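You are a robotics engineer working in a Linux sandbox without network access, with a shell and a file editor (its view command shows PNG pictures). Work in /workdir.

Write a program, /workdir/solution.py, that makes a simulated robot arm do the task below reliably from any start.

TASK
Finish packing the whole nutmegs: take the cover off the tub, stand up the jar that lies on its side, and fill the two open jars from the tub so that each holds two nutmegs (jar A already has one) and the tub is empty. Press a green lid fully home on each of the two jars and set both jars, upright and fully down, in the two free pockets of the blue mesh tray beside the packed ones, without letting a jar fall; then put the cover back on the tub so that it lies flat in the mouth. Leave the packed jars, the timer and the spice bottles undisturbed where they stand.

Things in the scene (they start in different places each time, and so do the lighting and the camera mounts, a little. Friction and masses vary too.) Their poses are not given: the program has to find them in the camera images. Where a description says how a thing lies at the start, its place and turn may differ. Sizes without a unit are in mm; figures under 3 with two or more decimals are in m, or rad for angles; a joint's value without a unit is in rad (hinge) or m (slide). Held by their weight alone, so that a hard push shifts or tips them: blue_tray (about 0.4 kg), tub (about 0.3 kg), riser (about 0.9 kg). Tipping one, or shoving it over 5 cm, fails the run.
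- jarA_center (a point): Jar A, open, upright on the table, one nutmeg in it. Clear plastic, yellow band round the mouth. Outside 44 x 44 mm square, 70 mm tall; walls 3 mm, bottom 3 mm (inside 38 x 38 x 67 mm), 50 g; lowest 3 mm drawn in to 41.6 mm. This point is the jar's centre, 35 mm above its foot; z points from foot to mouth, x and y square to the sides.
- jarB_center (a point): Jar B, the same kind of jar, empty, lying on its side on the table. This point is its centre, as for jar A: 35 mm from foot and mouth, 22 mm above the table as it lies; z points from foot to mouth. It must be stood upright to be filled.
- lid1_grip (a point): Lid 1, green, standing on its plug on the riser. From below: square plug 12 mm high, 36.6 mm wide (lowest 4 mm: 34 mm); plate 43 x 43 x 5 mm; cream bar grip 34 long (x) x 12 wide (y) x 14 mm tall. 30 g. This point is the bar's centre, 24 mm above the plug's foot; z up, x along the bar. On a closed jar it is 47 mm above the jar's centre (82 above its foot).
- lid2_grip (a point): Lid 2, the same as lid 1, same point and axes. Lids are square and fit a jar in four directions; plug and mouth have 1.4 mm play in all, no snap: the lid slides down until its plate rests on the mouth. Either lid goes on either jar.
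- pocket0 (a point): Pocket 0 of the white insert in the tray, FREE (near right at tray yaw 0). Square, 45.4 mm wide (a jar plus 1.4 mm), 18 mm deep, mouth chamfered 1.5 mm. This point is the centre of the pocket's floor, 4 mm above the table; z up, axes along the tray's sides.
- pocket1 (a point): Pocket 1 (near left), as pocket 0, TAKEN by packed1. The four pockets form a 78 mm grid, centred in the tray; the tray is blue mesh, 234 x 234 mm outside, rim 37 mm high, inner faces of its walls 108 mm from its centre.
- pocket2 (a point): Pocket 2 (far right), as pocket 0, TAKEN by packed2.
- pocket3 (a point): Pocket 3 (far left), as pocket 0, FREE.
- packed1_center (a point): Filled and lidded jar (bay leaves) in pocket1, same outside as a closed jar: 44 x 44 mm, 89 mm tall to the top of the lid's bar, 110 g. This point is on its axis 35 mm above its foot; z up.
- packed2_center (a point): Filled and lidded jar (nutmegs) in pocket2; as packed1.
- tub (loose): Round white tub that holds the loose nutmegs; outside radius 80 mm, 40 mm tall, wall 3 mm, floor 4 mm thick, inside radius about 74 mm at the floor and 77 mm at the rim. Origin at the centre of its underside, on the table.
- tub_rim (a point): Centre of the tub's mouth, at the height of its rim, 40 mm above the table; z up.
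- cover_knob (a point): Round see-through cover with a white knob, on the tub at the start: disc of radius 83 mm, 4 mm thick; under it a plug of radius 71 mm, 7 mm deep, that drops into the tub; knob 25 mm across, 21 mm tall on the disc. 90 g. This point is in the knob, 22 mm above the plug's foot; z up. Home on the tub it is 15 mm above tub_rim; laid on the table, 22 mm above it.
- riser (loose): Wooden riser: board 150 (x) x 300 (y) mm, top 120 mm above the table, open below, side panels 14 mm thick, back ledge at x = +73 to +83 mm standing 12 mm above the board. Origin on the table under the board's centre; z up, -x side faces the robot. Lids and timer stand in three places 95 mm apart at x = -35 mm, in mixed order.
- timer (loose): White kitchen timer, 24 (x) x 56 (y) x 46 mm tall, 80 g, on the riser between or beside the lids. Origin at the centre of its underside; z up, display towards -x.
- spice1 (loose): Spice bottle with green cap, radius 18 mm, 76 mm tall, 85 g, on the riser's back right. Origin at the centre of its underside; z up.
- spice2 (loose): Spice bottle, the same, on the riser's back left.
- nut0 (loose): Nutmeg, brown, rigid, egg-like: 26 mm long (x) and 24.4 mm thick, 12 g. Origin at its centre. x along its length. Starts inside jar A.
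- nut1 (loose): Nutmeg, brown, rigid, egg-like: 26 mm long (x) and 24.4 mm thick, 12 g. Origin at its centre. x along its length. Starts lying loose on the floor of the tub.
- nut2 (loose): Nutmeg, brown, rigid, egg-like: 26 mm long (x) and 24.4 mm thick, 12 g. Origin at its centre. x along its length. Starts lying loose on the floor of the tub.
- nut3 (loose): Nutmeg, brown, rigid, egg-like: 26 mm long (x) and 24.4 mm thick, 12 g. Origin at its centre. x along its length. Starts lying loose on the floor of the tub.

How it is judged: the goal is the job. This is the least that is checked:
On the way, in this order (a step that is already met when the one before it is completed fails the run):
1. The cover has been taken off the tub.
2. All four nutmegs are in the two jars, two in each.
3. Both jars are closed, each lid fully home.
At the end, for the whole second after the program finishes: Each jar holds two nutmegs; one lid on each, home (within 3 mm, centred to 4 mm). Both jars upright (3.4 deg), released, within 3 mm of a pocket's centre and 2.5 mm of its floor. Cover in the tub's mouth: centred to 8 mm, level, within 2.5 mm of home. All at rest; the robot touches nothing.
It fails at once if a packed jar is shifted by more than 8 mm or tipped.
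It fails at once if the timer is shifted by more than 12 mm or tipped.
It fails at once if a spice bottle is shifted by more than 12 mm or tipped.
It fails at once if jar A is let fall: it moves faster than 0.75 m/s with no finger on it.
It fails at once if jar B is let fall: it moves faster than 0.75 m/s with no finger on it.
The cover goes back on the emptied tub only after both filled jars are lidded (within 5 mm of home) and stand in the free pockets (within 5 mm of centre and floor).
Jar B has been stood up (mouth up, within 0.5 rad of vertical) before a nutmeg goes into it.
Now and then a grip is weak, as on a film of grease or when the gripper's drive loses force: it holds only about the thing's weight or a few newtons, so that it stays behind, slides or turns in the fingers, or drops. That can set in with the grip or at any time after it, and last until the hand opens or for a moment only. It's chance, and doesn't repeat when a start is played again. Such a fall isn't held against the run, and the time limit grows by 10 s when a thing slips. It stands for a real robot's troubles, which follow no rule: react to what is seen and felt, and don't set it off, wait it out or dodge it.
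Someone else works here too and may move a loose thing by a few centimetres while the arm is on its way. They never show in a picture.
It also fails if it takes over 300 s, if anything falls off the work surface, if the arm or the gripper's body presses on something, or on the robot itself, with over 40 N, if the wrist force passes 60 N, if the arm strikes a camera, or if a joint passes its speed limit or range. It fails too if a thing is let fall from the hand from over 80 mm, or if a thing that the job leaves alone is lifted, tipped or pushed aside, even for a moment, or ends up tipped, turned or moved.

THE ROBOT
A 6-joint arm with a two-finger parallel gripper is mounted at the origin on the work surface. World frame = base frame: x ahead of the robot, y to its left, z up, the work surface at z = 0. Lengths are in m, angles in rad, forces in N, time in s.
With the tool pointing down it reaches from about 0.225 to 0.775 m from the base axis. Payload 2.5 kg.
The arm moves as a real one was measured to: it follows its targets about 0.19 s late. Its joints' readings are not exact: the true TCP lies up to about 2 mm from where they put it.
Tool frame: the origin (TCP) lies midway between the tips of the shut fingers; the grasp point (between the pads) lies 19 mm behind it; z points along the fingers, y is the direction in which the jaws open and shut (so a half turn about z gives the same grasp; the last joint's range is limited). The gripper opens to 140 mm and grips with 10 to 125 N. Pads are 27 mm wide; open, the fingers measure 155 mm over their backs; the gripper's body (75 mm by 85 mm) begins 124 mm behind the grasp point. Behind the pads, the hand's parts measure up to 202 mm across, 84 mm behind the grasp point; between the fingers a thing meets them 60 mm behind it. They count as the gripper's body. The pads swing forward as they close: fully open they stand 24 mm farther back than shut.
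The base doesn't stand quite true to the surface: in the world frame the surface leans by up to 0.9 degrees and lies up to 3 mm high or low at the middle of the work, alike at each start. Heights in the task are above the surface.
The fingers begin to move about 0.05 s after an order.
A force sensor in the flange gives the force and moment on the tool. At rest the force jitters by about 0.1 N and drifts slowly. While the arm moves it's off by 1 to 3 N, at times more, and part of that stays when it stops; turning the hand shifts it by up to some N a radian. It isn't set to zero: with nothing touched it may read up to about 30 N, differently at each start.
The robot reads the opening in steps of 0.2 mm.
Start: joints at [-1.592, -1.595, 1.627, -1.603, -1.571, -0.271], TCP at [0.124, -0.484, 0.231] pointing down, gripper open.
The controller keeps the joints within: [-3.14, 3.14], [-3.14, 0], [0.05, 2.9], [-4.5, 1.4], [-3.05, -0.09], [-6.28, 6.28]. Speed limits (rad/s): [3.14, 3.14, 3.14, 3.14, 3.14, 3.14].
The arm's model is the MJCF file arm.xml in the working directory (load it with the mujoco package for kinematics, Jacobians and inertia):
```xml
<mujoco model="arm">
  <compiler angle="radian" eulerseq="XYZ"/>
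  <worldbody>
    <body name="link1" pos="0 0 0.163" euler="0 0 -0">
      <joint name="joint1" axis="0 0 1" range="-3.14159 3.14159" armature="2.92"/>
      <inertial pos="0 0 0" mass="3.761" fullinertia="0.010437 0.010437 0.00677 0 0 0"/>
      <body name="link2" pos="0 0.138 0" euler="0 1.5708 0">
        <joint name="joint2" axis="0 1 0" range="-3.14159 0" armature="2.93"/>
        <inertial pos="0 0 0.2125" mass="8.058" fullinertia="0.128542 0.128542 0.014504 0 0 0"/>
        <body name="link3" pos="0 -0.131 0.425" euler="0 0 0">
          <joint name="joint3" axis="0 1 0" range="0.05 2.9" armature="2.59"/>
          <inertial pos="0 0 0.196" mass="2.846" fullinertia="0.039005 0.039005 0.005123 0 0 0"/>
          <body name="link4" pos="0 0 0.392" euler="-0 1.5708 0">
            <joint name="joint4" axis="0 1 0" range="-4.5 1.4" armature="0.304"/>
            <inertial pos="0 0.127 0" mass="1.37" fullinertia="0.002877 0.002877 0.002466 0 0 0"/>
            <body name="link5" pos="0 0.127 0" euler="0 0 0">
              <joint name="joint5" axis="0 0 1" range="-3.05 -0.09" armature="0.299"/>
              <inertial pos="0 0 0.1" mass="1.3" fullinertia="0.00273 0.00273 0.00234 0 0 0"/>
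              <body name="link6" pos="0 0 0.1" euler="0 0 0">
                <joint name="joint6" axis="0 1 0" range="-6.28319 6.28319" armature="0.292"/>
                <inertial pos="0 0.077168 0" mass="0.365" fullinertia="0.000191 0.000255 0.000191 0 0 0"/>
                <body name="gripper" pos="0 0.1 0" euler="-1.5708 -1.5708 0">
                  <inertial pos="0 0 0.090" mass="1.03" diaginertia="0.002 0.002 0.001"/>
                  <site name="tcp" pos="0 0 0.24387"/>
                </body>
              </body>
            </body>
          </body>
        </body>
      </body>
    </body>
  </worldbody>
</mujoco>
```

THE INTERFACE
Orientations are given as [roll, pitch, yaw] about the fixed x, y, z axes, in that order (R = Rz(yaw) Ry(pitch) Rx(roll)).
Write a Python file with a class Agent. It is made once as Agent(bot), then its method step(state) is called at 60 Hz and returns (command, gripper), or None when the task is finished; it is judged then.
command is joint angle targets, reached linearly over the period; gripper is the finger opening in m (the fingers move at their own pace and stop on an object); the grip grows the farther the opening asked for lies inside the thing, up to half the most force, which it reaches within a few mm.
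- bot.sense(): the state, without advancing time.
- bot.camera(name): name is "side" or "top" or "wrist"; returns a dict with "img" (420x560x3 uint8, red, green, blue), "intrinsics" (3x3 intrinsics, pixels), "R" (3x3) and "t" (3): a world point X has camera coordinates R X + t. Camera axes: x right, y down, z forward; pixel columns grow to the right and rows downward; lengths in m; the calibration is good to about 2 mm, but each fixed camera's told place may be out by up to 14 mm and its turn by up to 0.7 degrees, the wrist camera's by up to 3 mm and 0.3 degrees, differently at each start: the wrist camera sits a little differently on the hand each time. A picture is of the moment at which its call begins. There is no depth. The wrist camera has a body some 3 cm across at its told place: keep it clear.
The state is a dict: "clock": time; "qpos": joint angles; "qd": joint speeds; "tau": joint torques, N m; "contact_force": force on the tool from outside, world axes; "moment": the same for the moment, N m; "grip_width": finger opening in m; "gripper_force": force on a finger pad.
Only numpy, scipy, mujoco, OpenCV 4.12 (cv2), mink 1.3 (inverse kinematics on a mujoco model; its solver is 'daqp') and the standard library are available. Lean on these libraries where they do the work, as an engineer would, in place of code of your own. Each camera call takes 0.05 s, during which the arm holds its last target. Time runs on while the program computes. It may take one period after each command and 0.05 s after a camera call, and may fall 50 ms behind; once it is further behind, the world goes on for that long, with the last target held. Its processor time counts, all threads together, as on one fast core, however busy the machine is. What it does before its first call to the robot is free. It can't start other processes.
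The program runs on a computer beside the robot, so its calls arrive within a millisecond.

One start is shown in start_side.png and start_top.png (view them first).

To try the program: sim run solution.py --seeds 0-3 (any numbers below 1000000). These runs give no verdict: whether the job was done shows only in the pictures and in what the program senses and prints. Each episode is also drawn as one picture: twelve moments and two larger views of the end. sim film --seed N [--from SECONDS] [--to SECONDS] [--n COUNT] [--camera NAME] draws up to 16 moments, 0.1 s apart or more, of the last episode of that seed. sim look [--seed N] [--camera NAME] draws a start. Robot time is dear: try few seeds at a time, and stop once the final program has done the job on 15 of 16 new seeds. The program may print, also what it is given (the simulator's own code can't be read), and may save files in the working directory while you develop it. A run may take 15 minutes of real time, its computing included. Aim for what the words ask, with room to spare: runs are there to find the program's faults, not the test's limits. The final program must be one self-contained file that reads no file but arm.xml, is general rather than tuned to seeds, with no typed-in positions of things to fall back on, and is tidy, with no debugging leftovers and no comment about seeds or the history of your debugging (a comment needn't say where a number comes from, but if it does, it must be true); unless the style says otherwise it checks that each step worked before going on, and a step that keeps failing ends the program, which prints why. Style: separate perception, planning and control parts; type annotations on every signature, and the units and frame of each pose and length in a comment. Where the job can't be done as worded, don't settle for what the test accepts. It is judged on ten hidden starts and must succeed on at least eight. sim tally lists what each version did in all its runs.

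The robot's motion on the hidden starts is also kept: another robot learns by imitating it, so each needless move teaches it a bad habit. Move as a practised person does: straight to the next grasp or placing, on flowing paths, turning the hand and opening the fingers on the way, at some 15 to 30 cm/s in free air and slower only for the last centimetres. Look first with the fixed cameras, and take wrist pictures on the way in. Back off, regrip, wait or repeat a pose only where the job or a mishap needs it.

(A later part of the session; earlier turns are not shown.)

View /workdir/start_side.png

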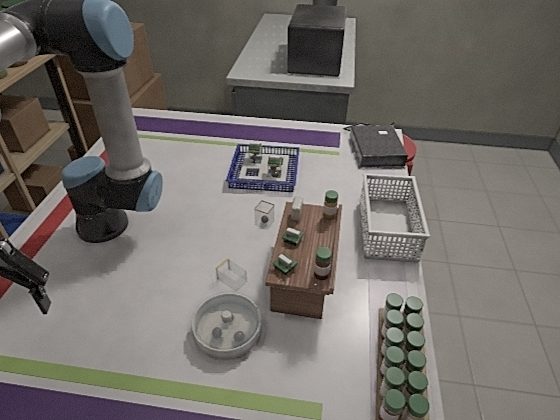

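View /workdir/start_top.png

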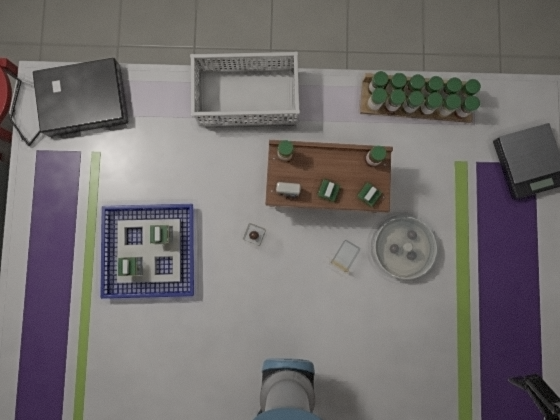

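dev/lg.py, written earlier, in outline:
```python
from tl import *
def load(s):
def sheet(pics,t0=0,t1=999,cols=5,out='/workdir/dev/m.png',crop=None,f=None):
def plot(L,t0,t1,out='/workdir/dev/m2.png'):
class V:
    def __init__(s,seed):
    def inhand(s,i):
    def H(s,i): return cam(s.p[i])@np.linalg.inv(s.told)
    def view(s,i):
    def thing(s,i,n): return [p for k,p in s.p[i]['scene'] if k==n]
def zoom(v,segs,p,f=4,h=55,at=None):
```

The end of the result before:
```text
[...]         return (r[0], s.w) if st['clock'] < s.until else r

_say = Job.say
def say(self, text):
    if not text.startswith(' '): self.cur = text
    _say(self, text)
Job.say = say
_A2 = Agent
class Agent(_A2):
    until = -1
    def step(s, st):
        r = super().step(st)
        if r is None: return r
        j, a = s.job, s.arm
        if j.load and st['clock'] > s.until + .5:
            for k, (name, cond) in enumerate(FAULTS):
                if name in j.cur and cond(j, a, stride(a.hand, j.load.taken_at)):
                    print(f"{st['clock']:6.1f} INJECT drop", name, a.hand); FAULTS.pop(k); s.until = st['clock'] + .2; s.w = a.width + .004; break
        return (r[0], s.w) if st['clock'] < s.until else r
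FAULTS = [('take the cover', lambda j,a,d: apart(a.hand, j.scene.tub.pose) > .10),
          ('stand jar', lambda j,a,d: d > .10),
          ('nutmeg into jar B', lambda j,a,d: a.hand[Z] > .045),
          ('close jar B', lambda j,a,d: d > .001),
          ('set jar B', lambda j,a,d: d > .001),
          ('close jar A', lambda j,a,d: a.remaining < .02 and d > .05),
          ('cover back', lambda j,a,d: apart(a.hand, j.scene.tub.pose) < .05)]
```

```bash
cd /workdir/dev; sed -n 175,600p b_perc.py; cat tl.py
```

```bash
cd /workdir/dev; grep -v -e "look [0-9]* \[" -e grip\ [0-9] -e brown -e band run.out | tail -40; cat > t20.py <<'E'
from lg import *
p,L=load(6); sheet(p,64,72,4)
E
python t20.py
```

View /workdir/dev/m.png

```text
               share: float = 1.0) -> list[Pose]:
        """Matches within `reach` (m) and `turn` (rad) of the guess, best first: the best alone,
        or with `spacing` (m) all that lie that far apart. Only a `share` of the thing need show."""
        span = int(np.ceil(reach / self.step))
        patches = [view.from_above(mark.colour, guess, guess[Z] + mark.z,
                                   span + self.cells, self.step, mark.floor) for mark in self.marks]
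        tried = np.flatnonzero(np.abs(wrap(self.yaws - guess[YAW], self.period)) <= max(turn, self.period / len(self.yaws) / 2))
        scores = np.array([sum(cv2.matchTemplate(patch, kernel, cv2.TM_CCORR)
                               for patch, kernel in zip(patches, self.kernels[i])) for i in tried])
        best, found = scores.max(axis=0), []
        while best.max() > share * self.least_score and (spacing or not found):
            row, column = np.unravel_index(best.argmax(), best.shape)
            self.last = best.max()  #DEV
            yaw = guess[YAW] + wrap(self.yaws[tried[scores[:, row, column].argmax()]] - guess[YAW], self.period)
            found.append(pose(guess[X] + (row - span) * self.step, guess[Y] + (column - span) * self.step,
                              guess[Z], yaw if len(self.yaws) > 1 else guess[YAW], guess[TILT]))
            cv2.circle(best, (int(column), int(row)), int(spacing / self.step), 0.0, -1)
        return found


# ---- Fine fit: a thing's edges are moved onto those in the picture ----

@dataclass(frozen=True)
class Edges:
    """Line segments (N x 2 x 3, m, the thing's frame) that show in a colour map. Running anticlockwise
    as the camera sees them, they have the colour on their left (`fall`), or are thin lines of it (`ridge`)."""
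    segments: Array
    colour: str
    kind: str = "fall"
    contrast: float = 0.2
    meshed: bool = False  # the coloured side is full of holes
    inset: float = 0.0  # pixels by which the colour ends short of the true edge


def loop(corners: Array) -> Array:
    return np.stack([corners, np.roll(corners, -1, axis=0)], axis=1)


def silhouette(view: View, p: Pose, corners: Array) -> Array:
    """The segments of a convex body's outline, anticlockwise as the camera sees them."""
    pixels = view.project(apply(matrix(p), corners)).astype(np.float32)
    return loop(corners[cv2.convexHull(pixels, clockwise=True, returnPoints=False).ravel()])


def match_edges(view: View, p: Pose, edges: Edges, reach: int) -> tuple[Array, Array, Array, int]:
    """Looks across the edges, `reach` pixels each way. Returns the points (m, the thing's frame) at
    which an edge was found, the image normals there, the pixels found, and how many were in sight."""
    ends = view.project(apply(matrix(p), edges.segments))
    lengths = np.linalg.norm(ends[:, 1] - ends[:, 0], axis=1)
    counts = np.clip(lengths // 6, 1, 16).astype(int)
    which = np.repeat(np.arange(len(counts)), counts)
    share = np.concatenate([(np.arange(n) + 1) / (n + 1) for n in counts])[:, None]
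    points = edges.segments[which, 0] * (1 - share) + edges.segments[which, 1] * share
    along = ((ends[:, 1] - ends[:, 0]) / np.maximum(lengths, 1e-6)[:, None])[which]
    normals = np.c_[-along[:, 1], along[:, 0]]
    pixels = view.project(apply(matrix(p), points))

    width = 6 if edges.kind == "ridge" else 3  # half-pixels on each side that make up one edge
    across = np.arange(-2 * reach - 2 * width, 2 * reach + 2 * width + 1) / 2
    lines = pixels[:, None] + across[:, None] * normals[:, None]
    shifts = np.arange(-8, 9, 2) if edges.meshed else (-1.5, 0.0, 1.5)
    strips = [sample(getattr(view, edges.colour), lines + shift * along[:, None]) for shift in shifts]
    profile = np.max(strips, axis=0) if edges.meshed else np.mean(strips, axis=0)
    signal = profile if edges.kind == "ridge" else np.maximum(np.roll(profile, 2, 1) - np.roll(profile, -2, 1), 0)

    rows = np.arange(len(points))
    peak = 2 * width + signal[:, 2 * width:-2 * width].argmax(axis=1)
    window = peak[:, None] + np.arange(-width, width + 1)
    strength = signal[rows, peak]
    weights = np.maximum(signal[rows[:, None], window] - 0.4 * strength[:, None], 0) + 1e-9
    offset = (weights * across[window]).sum(axis=1) / weights.sum(axis=1) + edges.inset
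    in_sight = sample(view.visible, lines[:, 2 * width - 2:-2 * width + 2]).min(axis=1) > 0.99
    found = in_sight & (strength > edges.contrast)
    return points[found], normals[found], (pixels + offset[:, None] * normals)[found], int(in_sight.sum())


ON_SUPPORT = pose(0.005, 0.005, 0.0, 0.1, 0.0)  # spread of each pose value about its start; 0 holds it
ROUND = pose(0.005, 0.005)


def fit(view: View, start: Pose, model: Callable[[View, Pose], list[Edges]], spread: Pose,
        reaches: Sequence[int] = (4, 2), blur: float = 1.0) -> Pose | None:
    """The pose near `start` at which the model's edges lie on the picture's; None if too few do.
    `blur` is the spread (pixels) of how far the whole outline may look grown or shrunk."""
    free = np.flatnonzero(spread)
    deviation = np.zeros(len(free) + 1)  # in spreads; the last is the outline's growth

    def pose_at(values: Array) -> Pose:
        p = start.copy()
        p[free] += values[:-1] * spread[free]
        return p

    def misses(values: Array) -> Array:
        gaps = ((view.project(apply(matrix(pose_at(values)), points)) - pixels) * normals).sum(axis=1)
        return np.r_[gaps + blur * values[-1], 0.7 * values[:-1], values[-1]]

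    for reach in reaches:
        p = pose_at(deviation)
        parts = [match_edges(view, p, edges, reach) for edges in model(view, p)]
        points, normals, pixels = (np.concatenate([part[i] for part in parts]) for i in range(3))
        if len(points) < 8:
            return None
        deviation = least_squares(misses, deviation, loss="soft_l1", f_scale=0.15 * reach, max_nfev=8,
                                  xtol=1e-3, ftol=1e-3).x
    close = np.sum(np.abs(misses(deviation)[:len(points)]) < 1.2)
    fit.last = (pixels, deviation[-1].round(2), close, sum(part[3] for part in parts), np.median(np.abs(misses(deviation)[:len(points)])))  #DEV
    return pose_at(deviation) if close >= max(8, 0.45 * sum(part[3] for part in parts)) else None


# ---- The things ----

STANDING = pose(z=JAR_HEIGHT / 2)
LYING = pose(z=JAR_SIDE / 2, tilt=-QUARTER)  # the yaw points from mouth to foot
COVER_HOME = pose(z=TUB_HEIGHT - COVER_PLUG)  # tub frame
LID_HOME = pose(z=JAR_HEIGHT / 2 - LID_PLUG)  # jar frame

KNOB_TOP_RADIUS = 0.0107  # m; the knob narrows upwards
JAR_CORNERS = prism(JAR_SIDE, -JAR_HEIGHT / 2, JAR_HEIGHT / 2)
PLATE_CORNERS = prism(LID_SIDE, LID_PLUG, LID_PLATE_TOP)


def pad_edges(view: View, p: Pose) -> list[Edges]:
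    """The tips of the fully open pads, in the hand frame."""
    x, y, z = PAD_WIDTH / 2, MAX_OPENING / 2, pad_setback(MAX_OPENING)
    tip = np.array([[-x + 0.003, y, z], [x, y, z], [x, y + 0.003, z], [x, y + 0.006, z]])
    return [Edges(np.concatenate([loop(tip)[:-1], loop((tip * (1, -1, 1))[::-1])[:-1]]), "dark", contrast=0.1)]


def band_edges(view: View, p: Pose) -> list[Edges]:
    return [Edges(loop(square(BAND_HALF, BAND_Z)), "yellow", "ridge", contrast=0.35)]


def lying_jar_edges(view: View, p: Pose) -> list[Edges]:
    """The band but for the side on the table, and the clear body's outline but for the mouth."""
    band, body = loop(square(BAND_HALF, BAND_Z)), silhouette(view, p, prism(JAR_SIDE, -JAR_HEIGHT / 2 + 0.002, JAR_HEIGHT / 2))
    return [Edges(band[band[:, :, X].max(axis=1) > 0], "yellow", "ridge", contrast=0.35),
            Edges(body[body[:, :, Z].min(axis=1) < 0], "tint", contrast=0.15)]


def held_jar_edges(view: View, p: Pose) -> list[Edges]:
    return [*band_edges(view, p), lying_jar_edges(view, p)[1]]


def closed_jar_edges(view: View, p: Pose) -> list[Edges]:
    return [Edges(silhouette(view, p, PLATE_CORNERS + LID_HOME[:3]), "green")]


def held_lid_edges(view: View, p: Pose) -> list[Edges]:
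    """The near edge of the lid on a jar in the hand; the others may lie against other lids."""
    return [Edges(loop(square(LID_SIDE / 2, JAR_HEIGHT / 2))[3:], "green", inset=1.3)]


def lid_edges(view: View, p: Pose) -> list[Edges]:
    return [Edges(silhouette(view, p, PLATE_CORNERS), "green")]


def tub_edges(view: View, p: Pose) -> list[Edges]:
    return [Edges(loop(circle(TUB_RADIUS - 0.0015, TUB_HEIGHT, 64)), "crest", "ridge", contrast=0.3)]


def cover_edges(view: View, p: Pose) -> list[Edges]:
    """The clear disc's outline, and the knob as a hole in it."""
    plate = np.vstack([circle(COVER_RADIUS, COVER_PLUG, 40), circle(COVER_RADIUS, COVER_DISC_TOP, 40)])
    knob = np.vstack([circle(KNOB_RADIUS, COVER_DISC_TOP, 20), circle(KNOB_TOP_RADIUS, COVER_TOP, 20)])
    return [Edges(np.concatenate([silhouette(view, p, plate), silhouette(view, p, knob)[:, ::-1]]), "tint", contrast=0.1)]


def tray_edges(view: View, p: Pose) -> list[Edges]:
    """Where the blue mesh meets the white insert: round the insert and on the free pockets' floors."""
    segments = [silhouette(view, p, prism(INSERT_SIDE, POCKET_FLOOR, INSERT_TOP))[:, ::-1]]
    eye = apply(np.linalg.inv(matrix(p)), view.camera[:3, 3])
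    for centre in FREE_POCKETS:
        for wall in loop(square(POCKET_SIDE / 2, 0.0)):
            outward = wall.mean(axis=0)
            wall = wall + (*centre, 0.0)
            faces_camera = (eye - wall[0]) @ outward < 0
            wall[:, Z] = POCKET_FLOOR if faces_camera else INSERT_TOP - POCKET_CHAMFER
            segments.append((0.85 * wall + 0.15 * wall[::-1])[None])
    return [Edges(np.concatenate(segments), "blue", meshed=True, inset=0.5)]


def ring(radius: float, width: float) -> Region:
    return without(disc(radius + width / 2), disc(radius - width / 2))


def square_ring(side: float, width: float) -> Region:
    return without(square_region(side + width), square_region(side - width))


BAR = rectangle(BAR_LENGTH, BAR_WIDTH)
INSERT = without(square_region(INSERT_SIDE), *(square_region(POCKET_SIDE, *pocket) for pocket in FREE_POCKETS))
BOARD_LENGTH, BOARD_MIDDLE = RISER_BACK - RISER_FRONT, (RISER_BACK + RISER_FRONT) / 2


@dataclass(frozen=True)
class Kind:
    """How one kind of thing is found: by its template, then, in wrist pictures, by its edges."""
    template: Template
    edges: Callable[[View, Pose], list[Edges]] | None = None
    spread: Pose = field(default_factory=ON_SUPPORT.copy)
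    blur: float = 1.0

    def find(self, view: View, guess: Pose, reach: float, turn: float = np.pi) -> Pose | None:
        """The thing's pose within `reach` (m) and `turn` (rad) of the guess."""
        for within, turning, share in ((reach, min(turn, 0.25), 1.0), (reach, turn, 1.0), (0.004, 0.1, 0.3)):
            if share < 1 and self.edges is None:
                break
            for rough in self.template.search(view, guess, within, turning, share=share):
                if self.edges is None:
                    return rough
                start = guess if apart(rough, guess) < 0.002 and abs(rough[YAW] - guess[YAW]) < 0.06 else rough
                if (found := fit(view, start, self.edges, self.spread, (5, 3, 2), self.blur)) is not None:
                    return found
        return None


TRAY = Kind(Template([Mark("blue", INSERT_TOP, without(square_region(0.2), INSERT), square_region(0.2))],
                     0.142, 0.003, 0.12, np.pi, 60), tray_edges, blur=0.12)
RISER = Kind(Template([Mark("brown", RISER_HEIGHT, rectangle(BOARD_LENGTH, RISER_WIDTH, BOARD_MIDDLE),
                            rectangle(BOARD_LENGTH + 0.03, RISER_WIDTH + 0.03, BOARD_MIDDLE))],
                      0.192, 0.004, 0.3, 2 * np.pi, 144))
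LID = Kind(Template([Mark("green", LID_PLATE_TOP, square_region(LID_SIDE), square_region(LID_SIDE + 0.016)),
                     Mark("light", LID_TOP, BAR, square_region(BAR_LENGTH), 0.7)],
                    0.042, 0.002, 0.3, np.pi, 24), lid_edges)
TUB = Kind(Template([Mark("crest", TUB_HEIGHT, ring(TUB_RADIUS - 0.001, 0.004), ring(TUB_RADIUS - 0.003, 0.014))],
                    0.086, 0.002, 0.09), tub_edges, ROUND)
COVER = Kind(Template([Mark("tint", COVER_PLUG, disc(COVER_RADIUS - 0.012), ring(COVER_RADIUS, 0.024), 1.0, -0.3),
                       Mark("tint", 0.022, disc(KNOB_RADIUS), disc(KNOB_RADIUS + 0.010), -0.7, -1.0)],
                      0.096, 0.002, 0.3), cover_edges, ROUND, blur=2.0)
NUT = Kind(Template([Mark("brown", 0.0, disc(NUT_RADIUS), disc(NUT_RADIUS + 0.005))], 0.018, 0.001, 0.25))
STANDING_JAR = Kind(Template([Mark("yellow", BAND_Z, square_ring(2 * BAND_HALF, 0.003), square_ring(2 * BAND_HALF, 0.012))],
                             0.041, 0.0015, 0.2, QUARTER, 18), band_edges)
JAR_FROM_ABOVE = Template([Mark("contour", BAND_Z, square_ring(JAR_SIDE, 0.007), square_ring(JAR_SIDE + 0.006, 0.016))],
                          0.048, 0.002, 0.05, QUARTER, 12)
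LYING_JAR = Kind(Template([Mark("yellow", JAR_SIDE / 2, rectangle(0.006, JAR_SIDE, -BAND_Z), rectangle(0.022, 0.06, -BAND_Z)),
                           Mark("tint", JAR_SIDE / 4, rectangle(0.058, JAR_SIDE, 0.006), rectangle(0.076, 0.07, 0.012))],
                          0.062, 0.002, 0.5, 2 * np.pi, 48), lying_jar_edges)


WORK_CENTRE, WORK_REACH = pose(0.42, 0.0), 0.6  # the square, m, that the overhead camera searches


def densest(view: View, colour: str, z: float, size: float, count: int = 1) -> list[Pose]:
    """Where, on the plane at height z (m), patches `size` m wide hold the most of a colour."""
    step = 0.003
    cells, side = int(WORK_REACH / step), int(size / step)
    amount = cv2.blur(view.from_above(colour, WORK_CENTRE, z, cells, step), (side, side), borderType=cv2.BORDER_CONSTANT)
    spots = []
    for _ in range(count):
        row, column = np.unravel_index(amount.argmax(), amount.shape)
        spots.append(WORK_CENTRE + pose((row - cells) * step, (column - cells) * step))
        cv2.circle(amount, (int(column), int(row)), 2 * side, 0.0, -1)
    return spots


# ---- What is known of the scene ----

class Mishap(Exception):
    """A step did not work; the message says why."""


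@dataclass(eq=False)
class Thing:
    name: str
    pose: Pose  # table frame; while the thing is in the hand, where it was taken from
    lost: bool = False  # the pose is only a guess

    def __str__(self) -> str:
        return self.name if isinstance(self, Jar) else f"the {self.name}"


@dataclass(eq=False)
class Jar(Thing):
    nuts: int = 0
    closed: bool = False
    pocket: int | None = None  # index into FREE_POCKETS

    @property
    def lying(self) -> bool:
        return abs(self.pose[TILT]) > np.pi / 4


@dataclass
class Scene:
    tray: Thing
    riser: Thing
    timer: Thing
    tub: Thing
    cover: Thing
    jars: list[Jar]
    lids: list[Thing]  # those on no jar
    nuts: list[Thing]  # those in no jar

    def things(self) -> list[Thing]:
        return [self.tray, self.riser, self.timer, self.tub, self.cover, *self.jars, *self.lids, *self.nuts]

    @property
    def covered(self) -> bool:
        return apart(self.cover.pose, self.tub.pose) < TUB_RADIUS + COVER_RADIUS - 0.005

    @property
    def cover_home(self) -> bool:
        return abs(self.cover.pose[Z] - COVER_HOME[Z]) < 0.0025 and apart(self.cover.pose, self.tub.pose) < 0.007

    def in_tray(self, pocket: Sequence[float]) -> Pose:
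        """The pose of a jar standing in the pocket at x, y (m) of the tray frame."""
        return compose(self.tray.pose, pose(*pocket, POCKET_FLOOR + JAR_HEIGHT / 2))

    def floor_at(self, place: Array) -> float:
        """The height (m) of what a small thing comes to lie on at the x, y of `place`."""
        x, y = relative(self.riser.pose, pose(*place[:2]))[:2]
        if RISER_FRONT < x < RISER_BACK and abs(y) < RISER_WIDTH / 2:
            return RISER_HEIGHT
        if np.abs(relative(self.tray.pose, pose(*place[:2]))[:2]).max() < INSERT_SIDE / 2:
            return POCKET_FLOOR if self.pocket_at(place) is not None else INSERT_TOP
        if apart(place, self.cover.pose) < COVER_RADIUS:
            return self.cover.pose[Z] + COVER_DISC_TOP
        return TUB_FLOOR if apart(place, self.tub.pose) < TUB_INNER else 0.0

    def pocket_at(self, place: Array) -> int | None:
        """The free pocket that a jar at the x, y (m) of `place` would stand in."""
        return next((k for k, pocket in enumerate(FREE_POCKETS) if apart(place, self.in_tray(pocket)) < 0.003), None)

    def jar_under(self, place: Array, within: float) -> Jar | None:
        """The open, standing jar whose axis is `within` (m) of `place`."""
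        return next((jar for jar in self.jars if not jar.closed and not jar.lying and apart(place, jar.pose) < within), None)

    def cover_at(self, place: Array) -> Pose:
        """How the cover comes to rest at the x, y (m) of `place`: home, on the tub's rim, leaning on it or flat."""
        offset, tub = apart(place, self.tub.pose), self.tub.pose
        if offset < 0.007:
            return at(place, COVER_HOME)
        if offset < TUB_RADIUS:
            return at(place, pose(z=TUB_HEIGHT - 0.002))
        if offset > TUB_RADIUS + COVER_RADIUS - 0.005:
            return at(place, pose())
        lean = np.arcsin(TUB_HEIGHT / offset)
        return at(place, pose(z=0.075 * np.sin(lean), yaw=np.arctan2(place[Y] - tub[Y], place[X] - tub[X]), tilt=lean))

    def hide_jars(self, view: View, but: Thing | None = None) -> None:
        """Keeps the jars and their contents, those packed at the start too, out of a search."""
        packed = [Jar("packed", self.in_tray(pocket), closed=True) for pocket in TAKEN_POCKETS]
        body = prism(JAR_SIDE + 0.004, -JAR_HEIGHT / 2, JAR_HEIGHT / 2 + 0.006)
        with_lid = np.vstack([body, prism(BAR_LENGTH, 0.0, PACKED_HEIGHT - JAR_HEIGHT / 2)])
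        for jar in packed + self.jars:
            if jar is not but:
                view.hide(apply(matrix(jar.pose), with_lid if jar.closed else body))

    def hide_furniture(self, view: View) -> None:
        """Keeps the tray and the riser, whose colours would mislead, out of a search."""
        view.hide(apply(matrix(self.tray.pose), prism(TRAY_SIDE + 0.01, 0.0, TRAY_HEIGHT)))
        view.hide(apply(matrix(self.riser.pose), box_corners((RISER_FRONT - 0.008, -RISER_WIDTH / 2 - 0.008, 0.0),
                                                             (0.3, RISER_WIDTH / 2 + 0.008, RISER_HEIGHT))))


def at(place: Array, lie: Pose) -> Pose:
    """The pose `lie` moved to the x, y (m) of `place`."""
    return pose(place[X], place[Y], *lie[Z:])


def faced(jar: Pose, facing: int, near_yaw: float) -> Pose:
    """A lying jar's pose, described with its yaw towards its foot (`facing` 1) or its mouth (-1)."""
    flip = np.sign(jar[TILT]) == facing
    return turned(pose(*jar[:3], jar[YAW] + np.pi * flip, -facing * QUARTER), near_yaw, 2 * np.pi)


def first_match(name: str, kind: Kind, view: View, guesses: Iterable[Pose], reach: float, turn: float = np.pi) -> Pose:
    for guess in guesses:
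        for found in kind.template.search(view, guess, reach, turn):
            return found
    raise Mishap(f"the {name} cannot be seen")


def survey(top: View) -> Scene:
    """Finds everything in the overhead picture. That camera's error, some 2 cm, shifts all of it alike."""
    tray = first_match("tray", TRAY, top, densest(top, "blue", TRAY_HEIGHT, TRAY_SIDE), 0.03)
    riser = first_match("riser", RISER, top, densest(top, "brown", RISER_HEIGHT, 0.24, 2), 0.06, np.pi / 4)
    places = [compose(riser, pose(*place, RISER_HEIGHT)) for place in RISER_PLACES]
    on_places = [LID.template.search(top, place, 0.025) for place in places]
    lids = [Thing("lid", found[0]) for found in on_places if found]
    if len(lids) != 2:
        raise Mishap(f"{len(lids)} lids are seen on the riser, not two")
    timer = next(place for place, found in zip(places, on_places) if not found)
    scene = Scene(Thing("tray", tray), Thing("riser", riser), Thing("timer", timer),
                  Thing("tub", pose()), Thing("cover", pose()), [], lids, [])

    scene.hide_furniture(top)
    top.confine(circle(FARTHEST, 0.0))
    scene.tub.pose = first_match("tub", TUB, top, [WORK_CENTRE], 0.4)
    scene.cover.pose = compose(scene.tub.pose, COVER_HOME)
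    scene.nuts = [Thing("nutmeg", scene.tub.pose + pose(z=TUB_FLOOR + NUT_RADIUS), lost=True) for _ in range(3)]
    top.hide(apply(matrix(scene.tub.pose), circle(COVER_RADIUS + 0.005, TUB_HEIGHT)))

    nut = first_match("nutmeg in jar A", NUT, top, [WORK_CENTRE + pose(z=NUT_RADIUS)], 0.35)
    outline = JAR_FROM_ABOVE.search(top, at(nut, STANDING), 0.01)
    scene.jars.append(Jar("jar A", outline[0] if outline else at(nut, STANDING), nuts=1))
    top.hide(apply(matrix(scene.jars[0].pose), JAR_CORNERS))
    bands = densest(top, "yellow", JAR_SIDE, 0.04, 6)
    scene.jars.append(Jar("jar B", first_match("lying jar", LYING_JAR, top, [at(b, LYING) for b in bands], 0.045)))
    return scene


class Cameras:
    """Takes pictures and corrects the cameras' told places."""

    def __init__(self, bot: Any) -> None:
        self.bot = bot
        self.told_mount = self.mount = np.eye(4)  # wrist camera -> hand frame, as told and as measured
        self.top_shift = np.zeros(3)  # m, table frame: what the overhead camera's told place lacks

    def _take(self, name: str) -> tuple[Array, Array, Array]:
        """Image, intrinsics and the told 4x4 transform from the camera to the table frame."""
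        picture = self.bot.camera(name)
        from_base = np.eye(4)
        from_base[:3, :3], from_base[:3, 3] = picture["R"], picture["t"]
        return picture["img"], picture["intrinsics"], TABLE_FROM_BASE @ np.linalg.inv(from_base)

    def calibrate_wrist(self, hand: Array) -> None:
        """Measures how the wrist camera sits from the fully open pads. `hand`: 4x4, hand -> table frame."""
        image, intrinsics, camera = self._take("wrist")
        self.told_mount = np.linalg.inv(hand) @ camera
        seen = fit(View(image, intrinsics, self.told_mount), pose(), pad_edges,
                   pose(0.004, 0.004, 0.003, 0.006), (14, 8, 4, 2))
        if seen is None:
            raise Mishap("the wrist camera does not see the pads")
        self.mount = np.linalg.inv(matrix(seen)) @ self.told_mount
import pickle,glob,time
from mont import *
exec(open('a_head.py').read()+open('b_perc.py').read())
np.set_printoptions(precision=4,suppress=True,linewidth=170)
def cam(c):
    T=np.eye(4); T[:3,:3]=c['R']; T[:3,3]=c['t']; return TABLE_FROM_BASE@np.linalg.inv(T)
def hand(c):
    T=np.eye(4); T[:3,3],T[:3,:3]=c['fk']; return TABLE_FROM_BASE@T@HAND_FROM_TOOL
def calib(c):
    v=View(c['img'],c['intrinsics'],np.linalg.inv(hand(c))@cam(c))
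    return fit(v,pose(),pad_edges,pose(.004,.004,.003,.006),(14,8,4,2))
def wview(c,e):
    H=hand(c); v=View(c['img'],c['intrinsics'],H@np.linalg.inv(matrix(e))@np.linalg.inv(H)@cam(c))
    for lo,hi in finger_boxes(c['st']['grip_width']): v.hide(apply(H,box_corners(lo-.001,hi+.001)))
    return v
def draw(v,segs,p,f=3,im=None,col=(255,0,0)):
    if im is None: im=cv2.resize((v.image*(.6+.4*v.visible[...,None])).astype(np.uint8),None,fx=f,fy=f,interpolation=cv2.INTER_CUBIC)
    for s in segs:
        a,b=((v.project(apply(matrix(p),s))+.5)*f-.5)*16; cv2.line(im,tuple(a.astype(int)),tuple(b.astype(int)),col,1,cv2.LINE_AA,4)
    return im
P=pickle.load(open('p1.pkl','rb'))['pics']
S=[pickle.load(open(f'starts/s{s}.pkl','rb'))['pics'] for s in range(24)]
```

```text
      41.5 s    the lid slipped out
      41.6 s  find the lid
      41.6 s  close jar B
       touch [-0.   0.  -0.1 -0.   0.1]
      45.3 s  set jar B in the tray
      46.3 INJECT drop set jar B [ 0.4065 -0.0059  0.0392  0.3209  0.0005]
      46.4 s    the grip on jar B has gone weak
      46.5 s  put jar B down
       touch [ 0.1 -0.1 -0.  -0.  -0.4]
      46.8 s  find jar B
      46.8 s  set jar B in the tray
       touch [-0.1 -0.   0.6 -0.1  0.3]
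      51.6 s  close jar A
      56.3 INJECT drop close jar A [ 0.3187 -0.1387  0.1025 -1.0058  0.0003]
      56.6 s    the lid slipped out
      56.7 s  find the lid
      56.7 s  set jar A in the tray
       touch [-0.1 -0.   0.3 -0.   0.2]
      61.8 s  put the cover back
      66.5 INJECT drop cover back [ 0.4234 -0.2902  0.0999  0.0003 -0.    ]
      66.8 s    the cover slipped out
      67.2 s  find the cover
      69.6 s    the cover is nowhere to be seen
      69.8 s  find the cover
      71.9 s    the cover is nowhere to be seen
      72.1 s  find the cover
      74.2 s    the cover is nowhere to be seen
      74.4 s  find the cover
      76.5 s    the cover is nowhere to be seen
      76.7 s  find the cover
      78.9 s    the cover is nowhere to be seen
      79.1 s  find the cover
      81.2 s    the cover is nowhere to be seen
      81.4 s  find the cover
      83.5 s    the cover is nowhere to be seen
      83.7 s  find the cover
      85.9 s    the cover is nowhere to be seen
      86.1 s  giving up: could not find the cover in 8 tries, the last because the cover is nowhere to be seen
seed 6 drawn, picture: /workdir/pics/film_43_6.png
1 run
```

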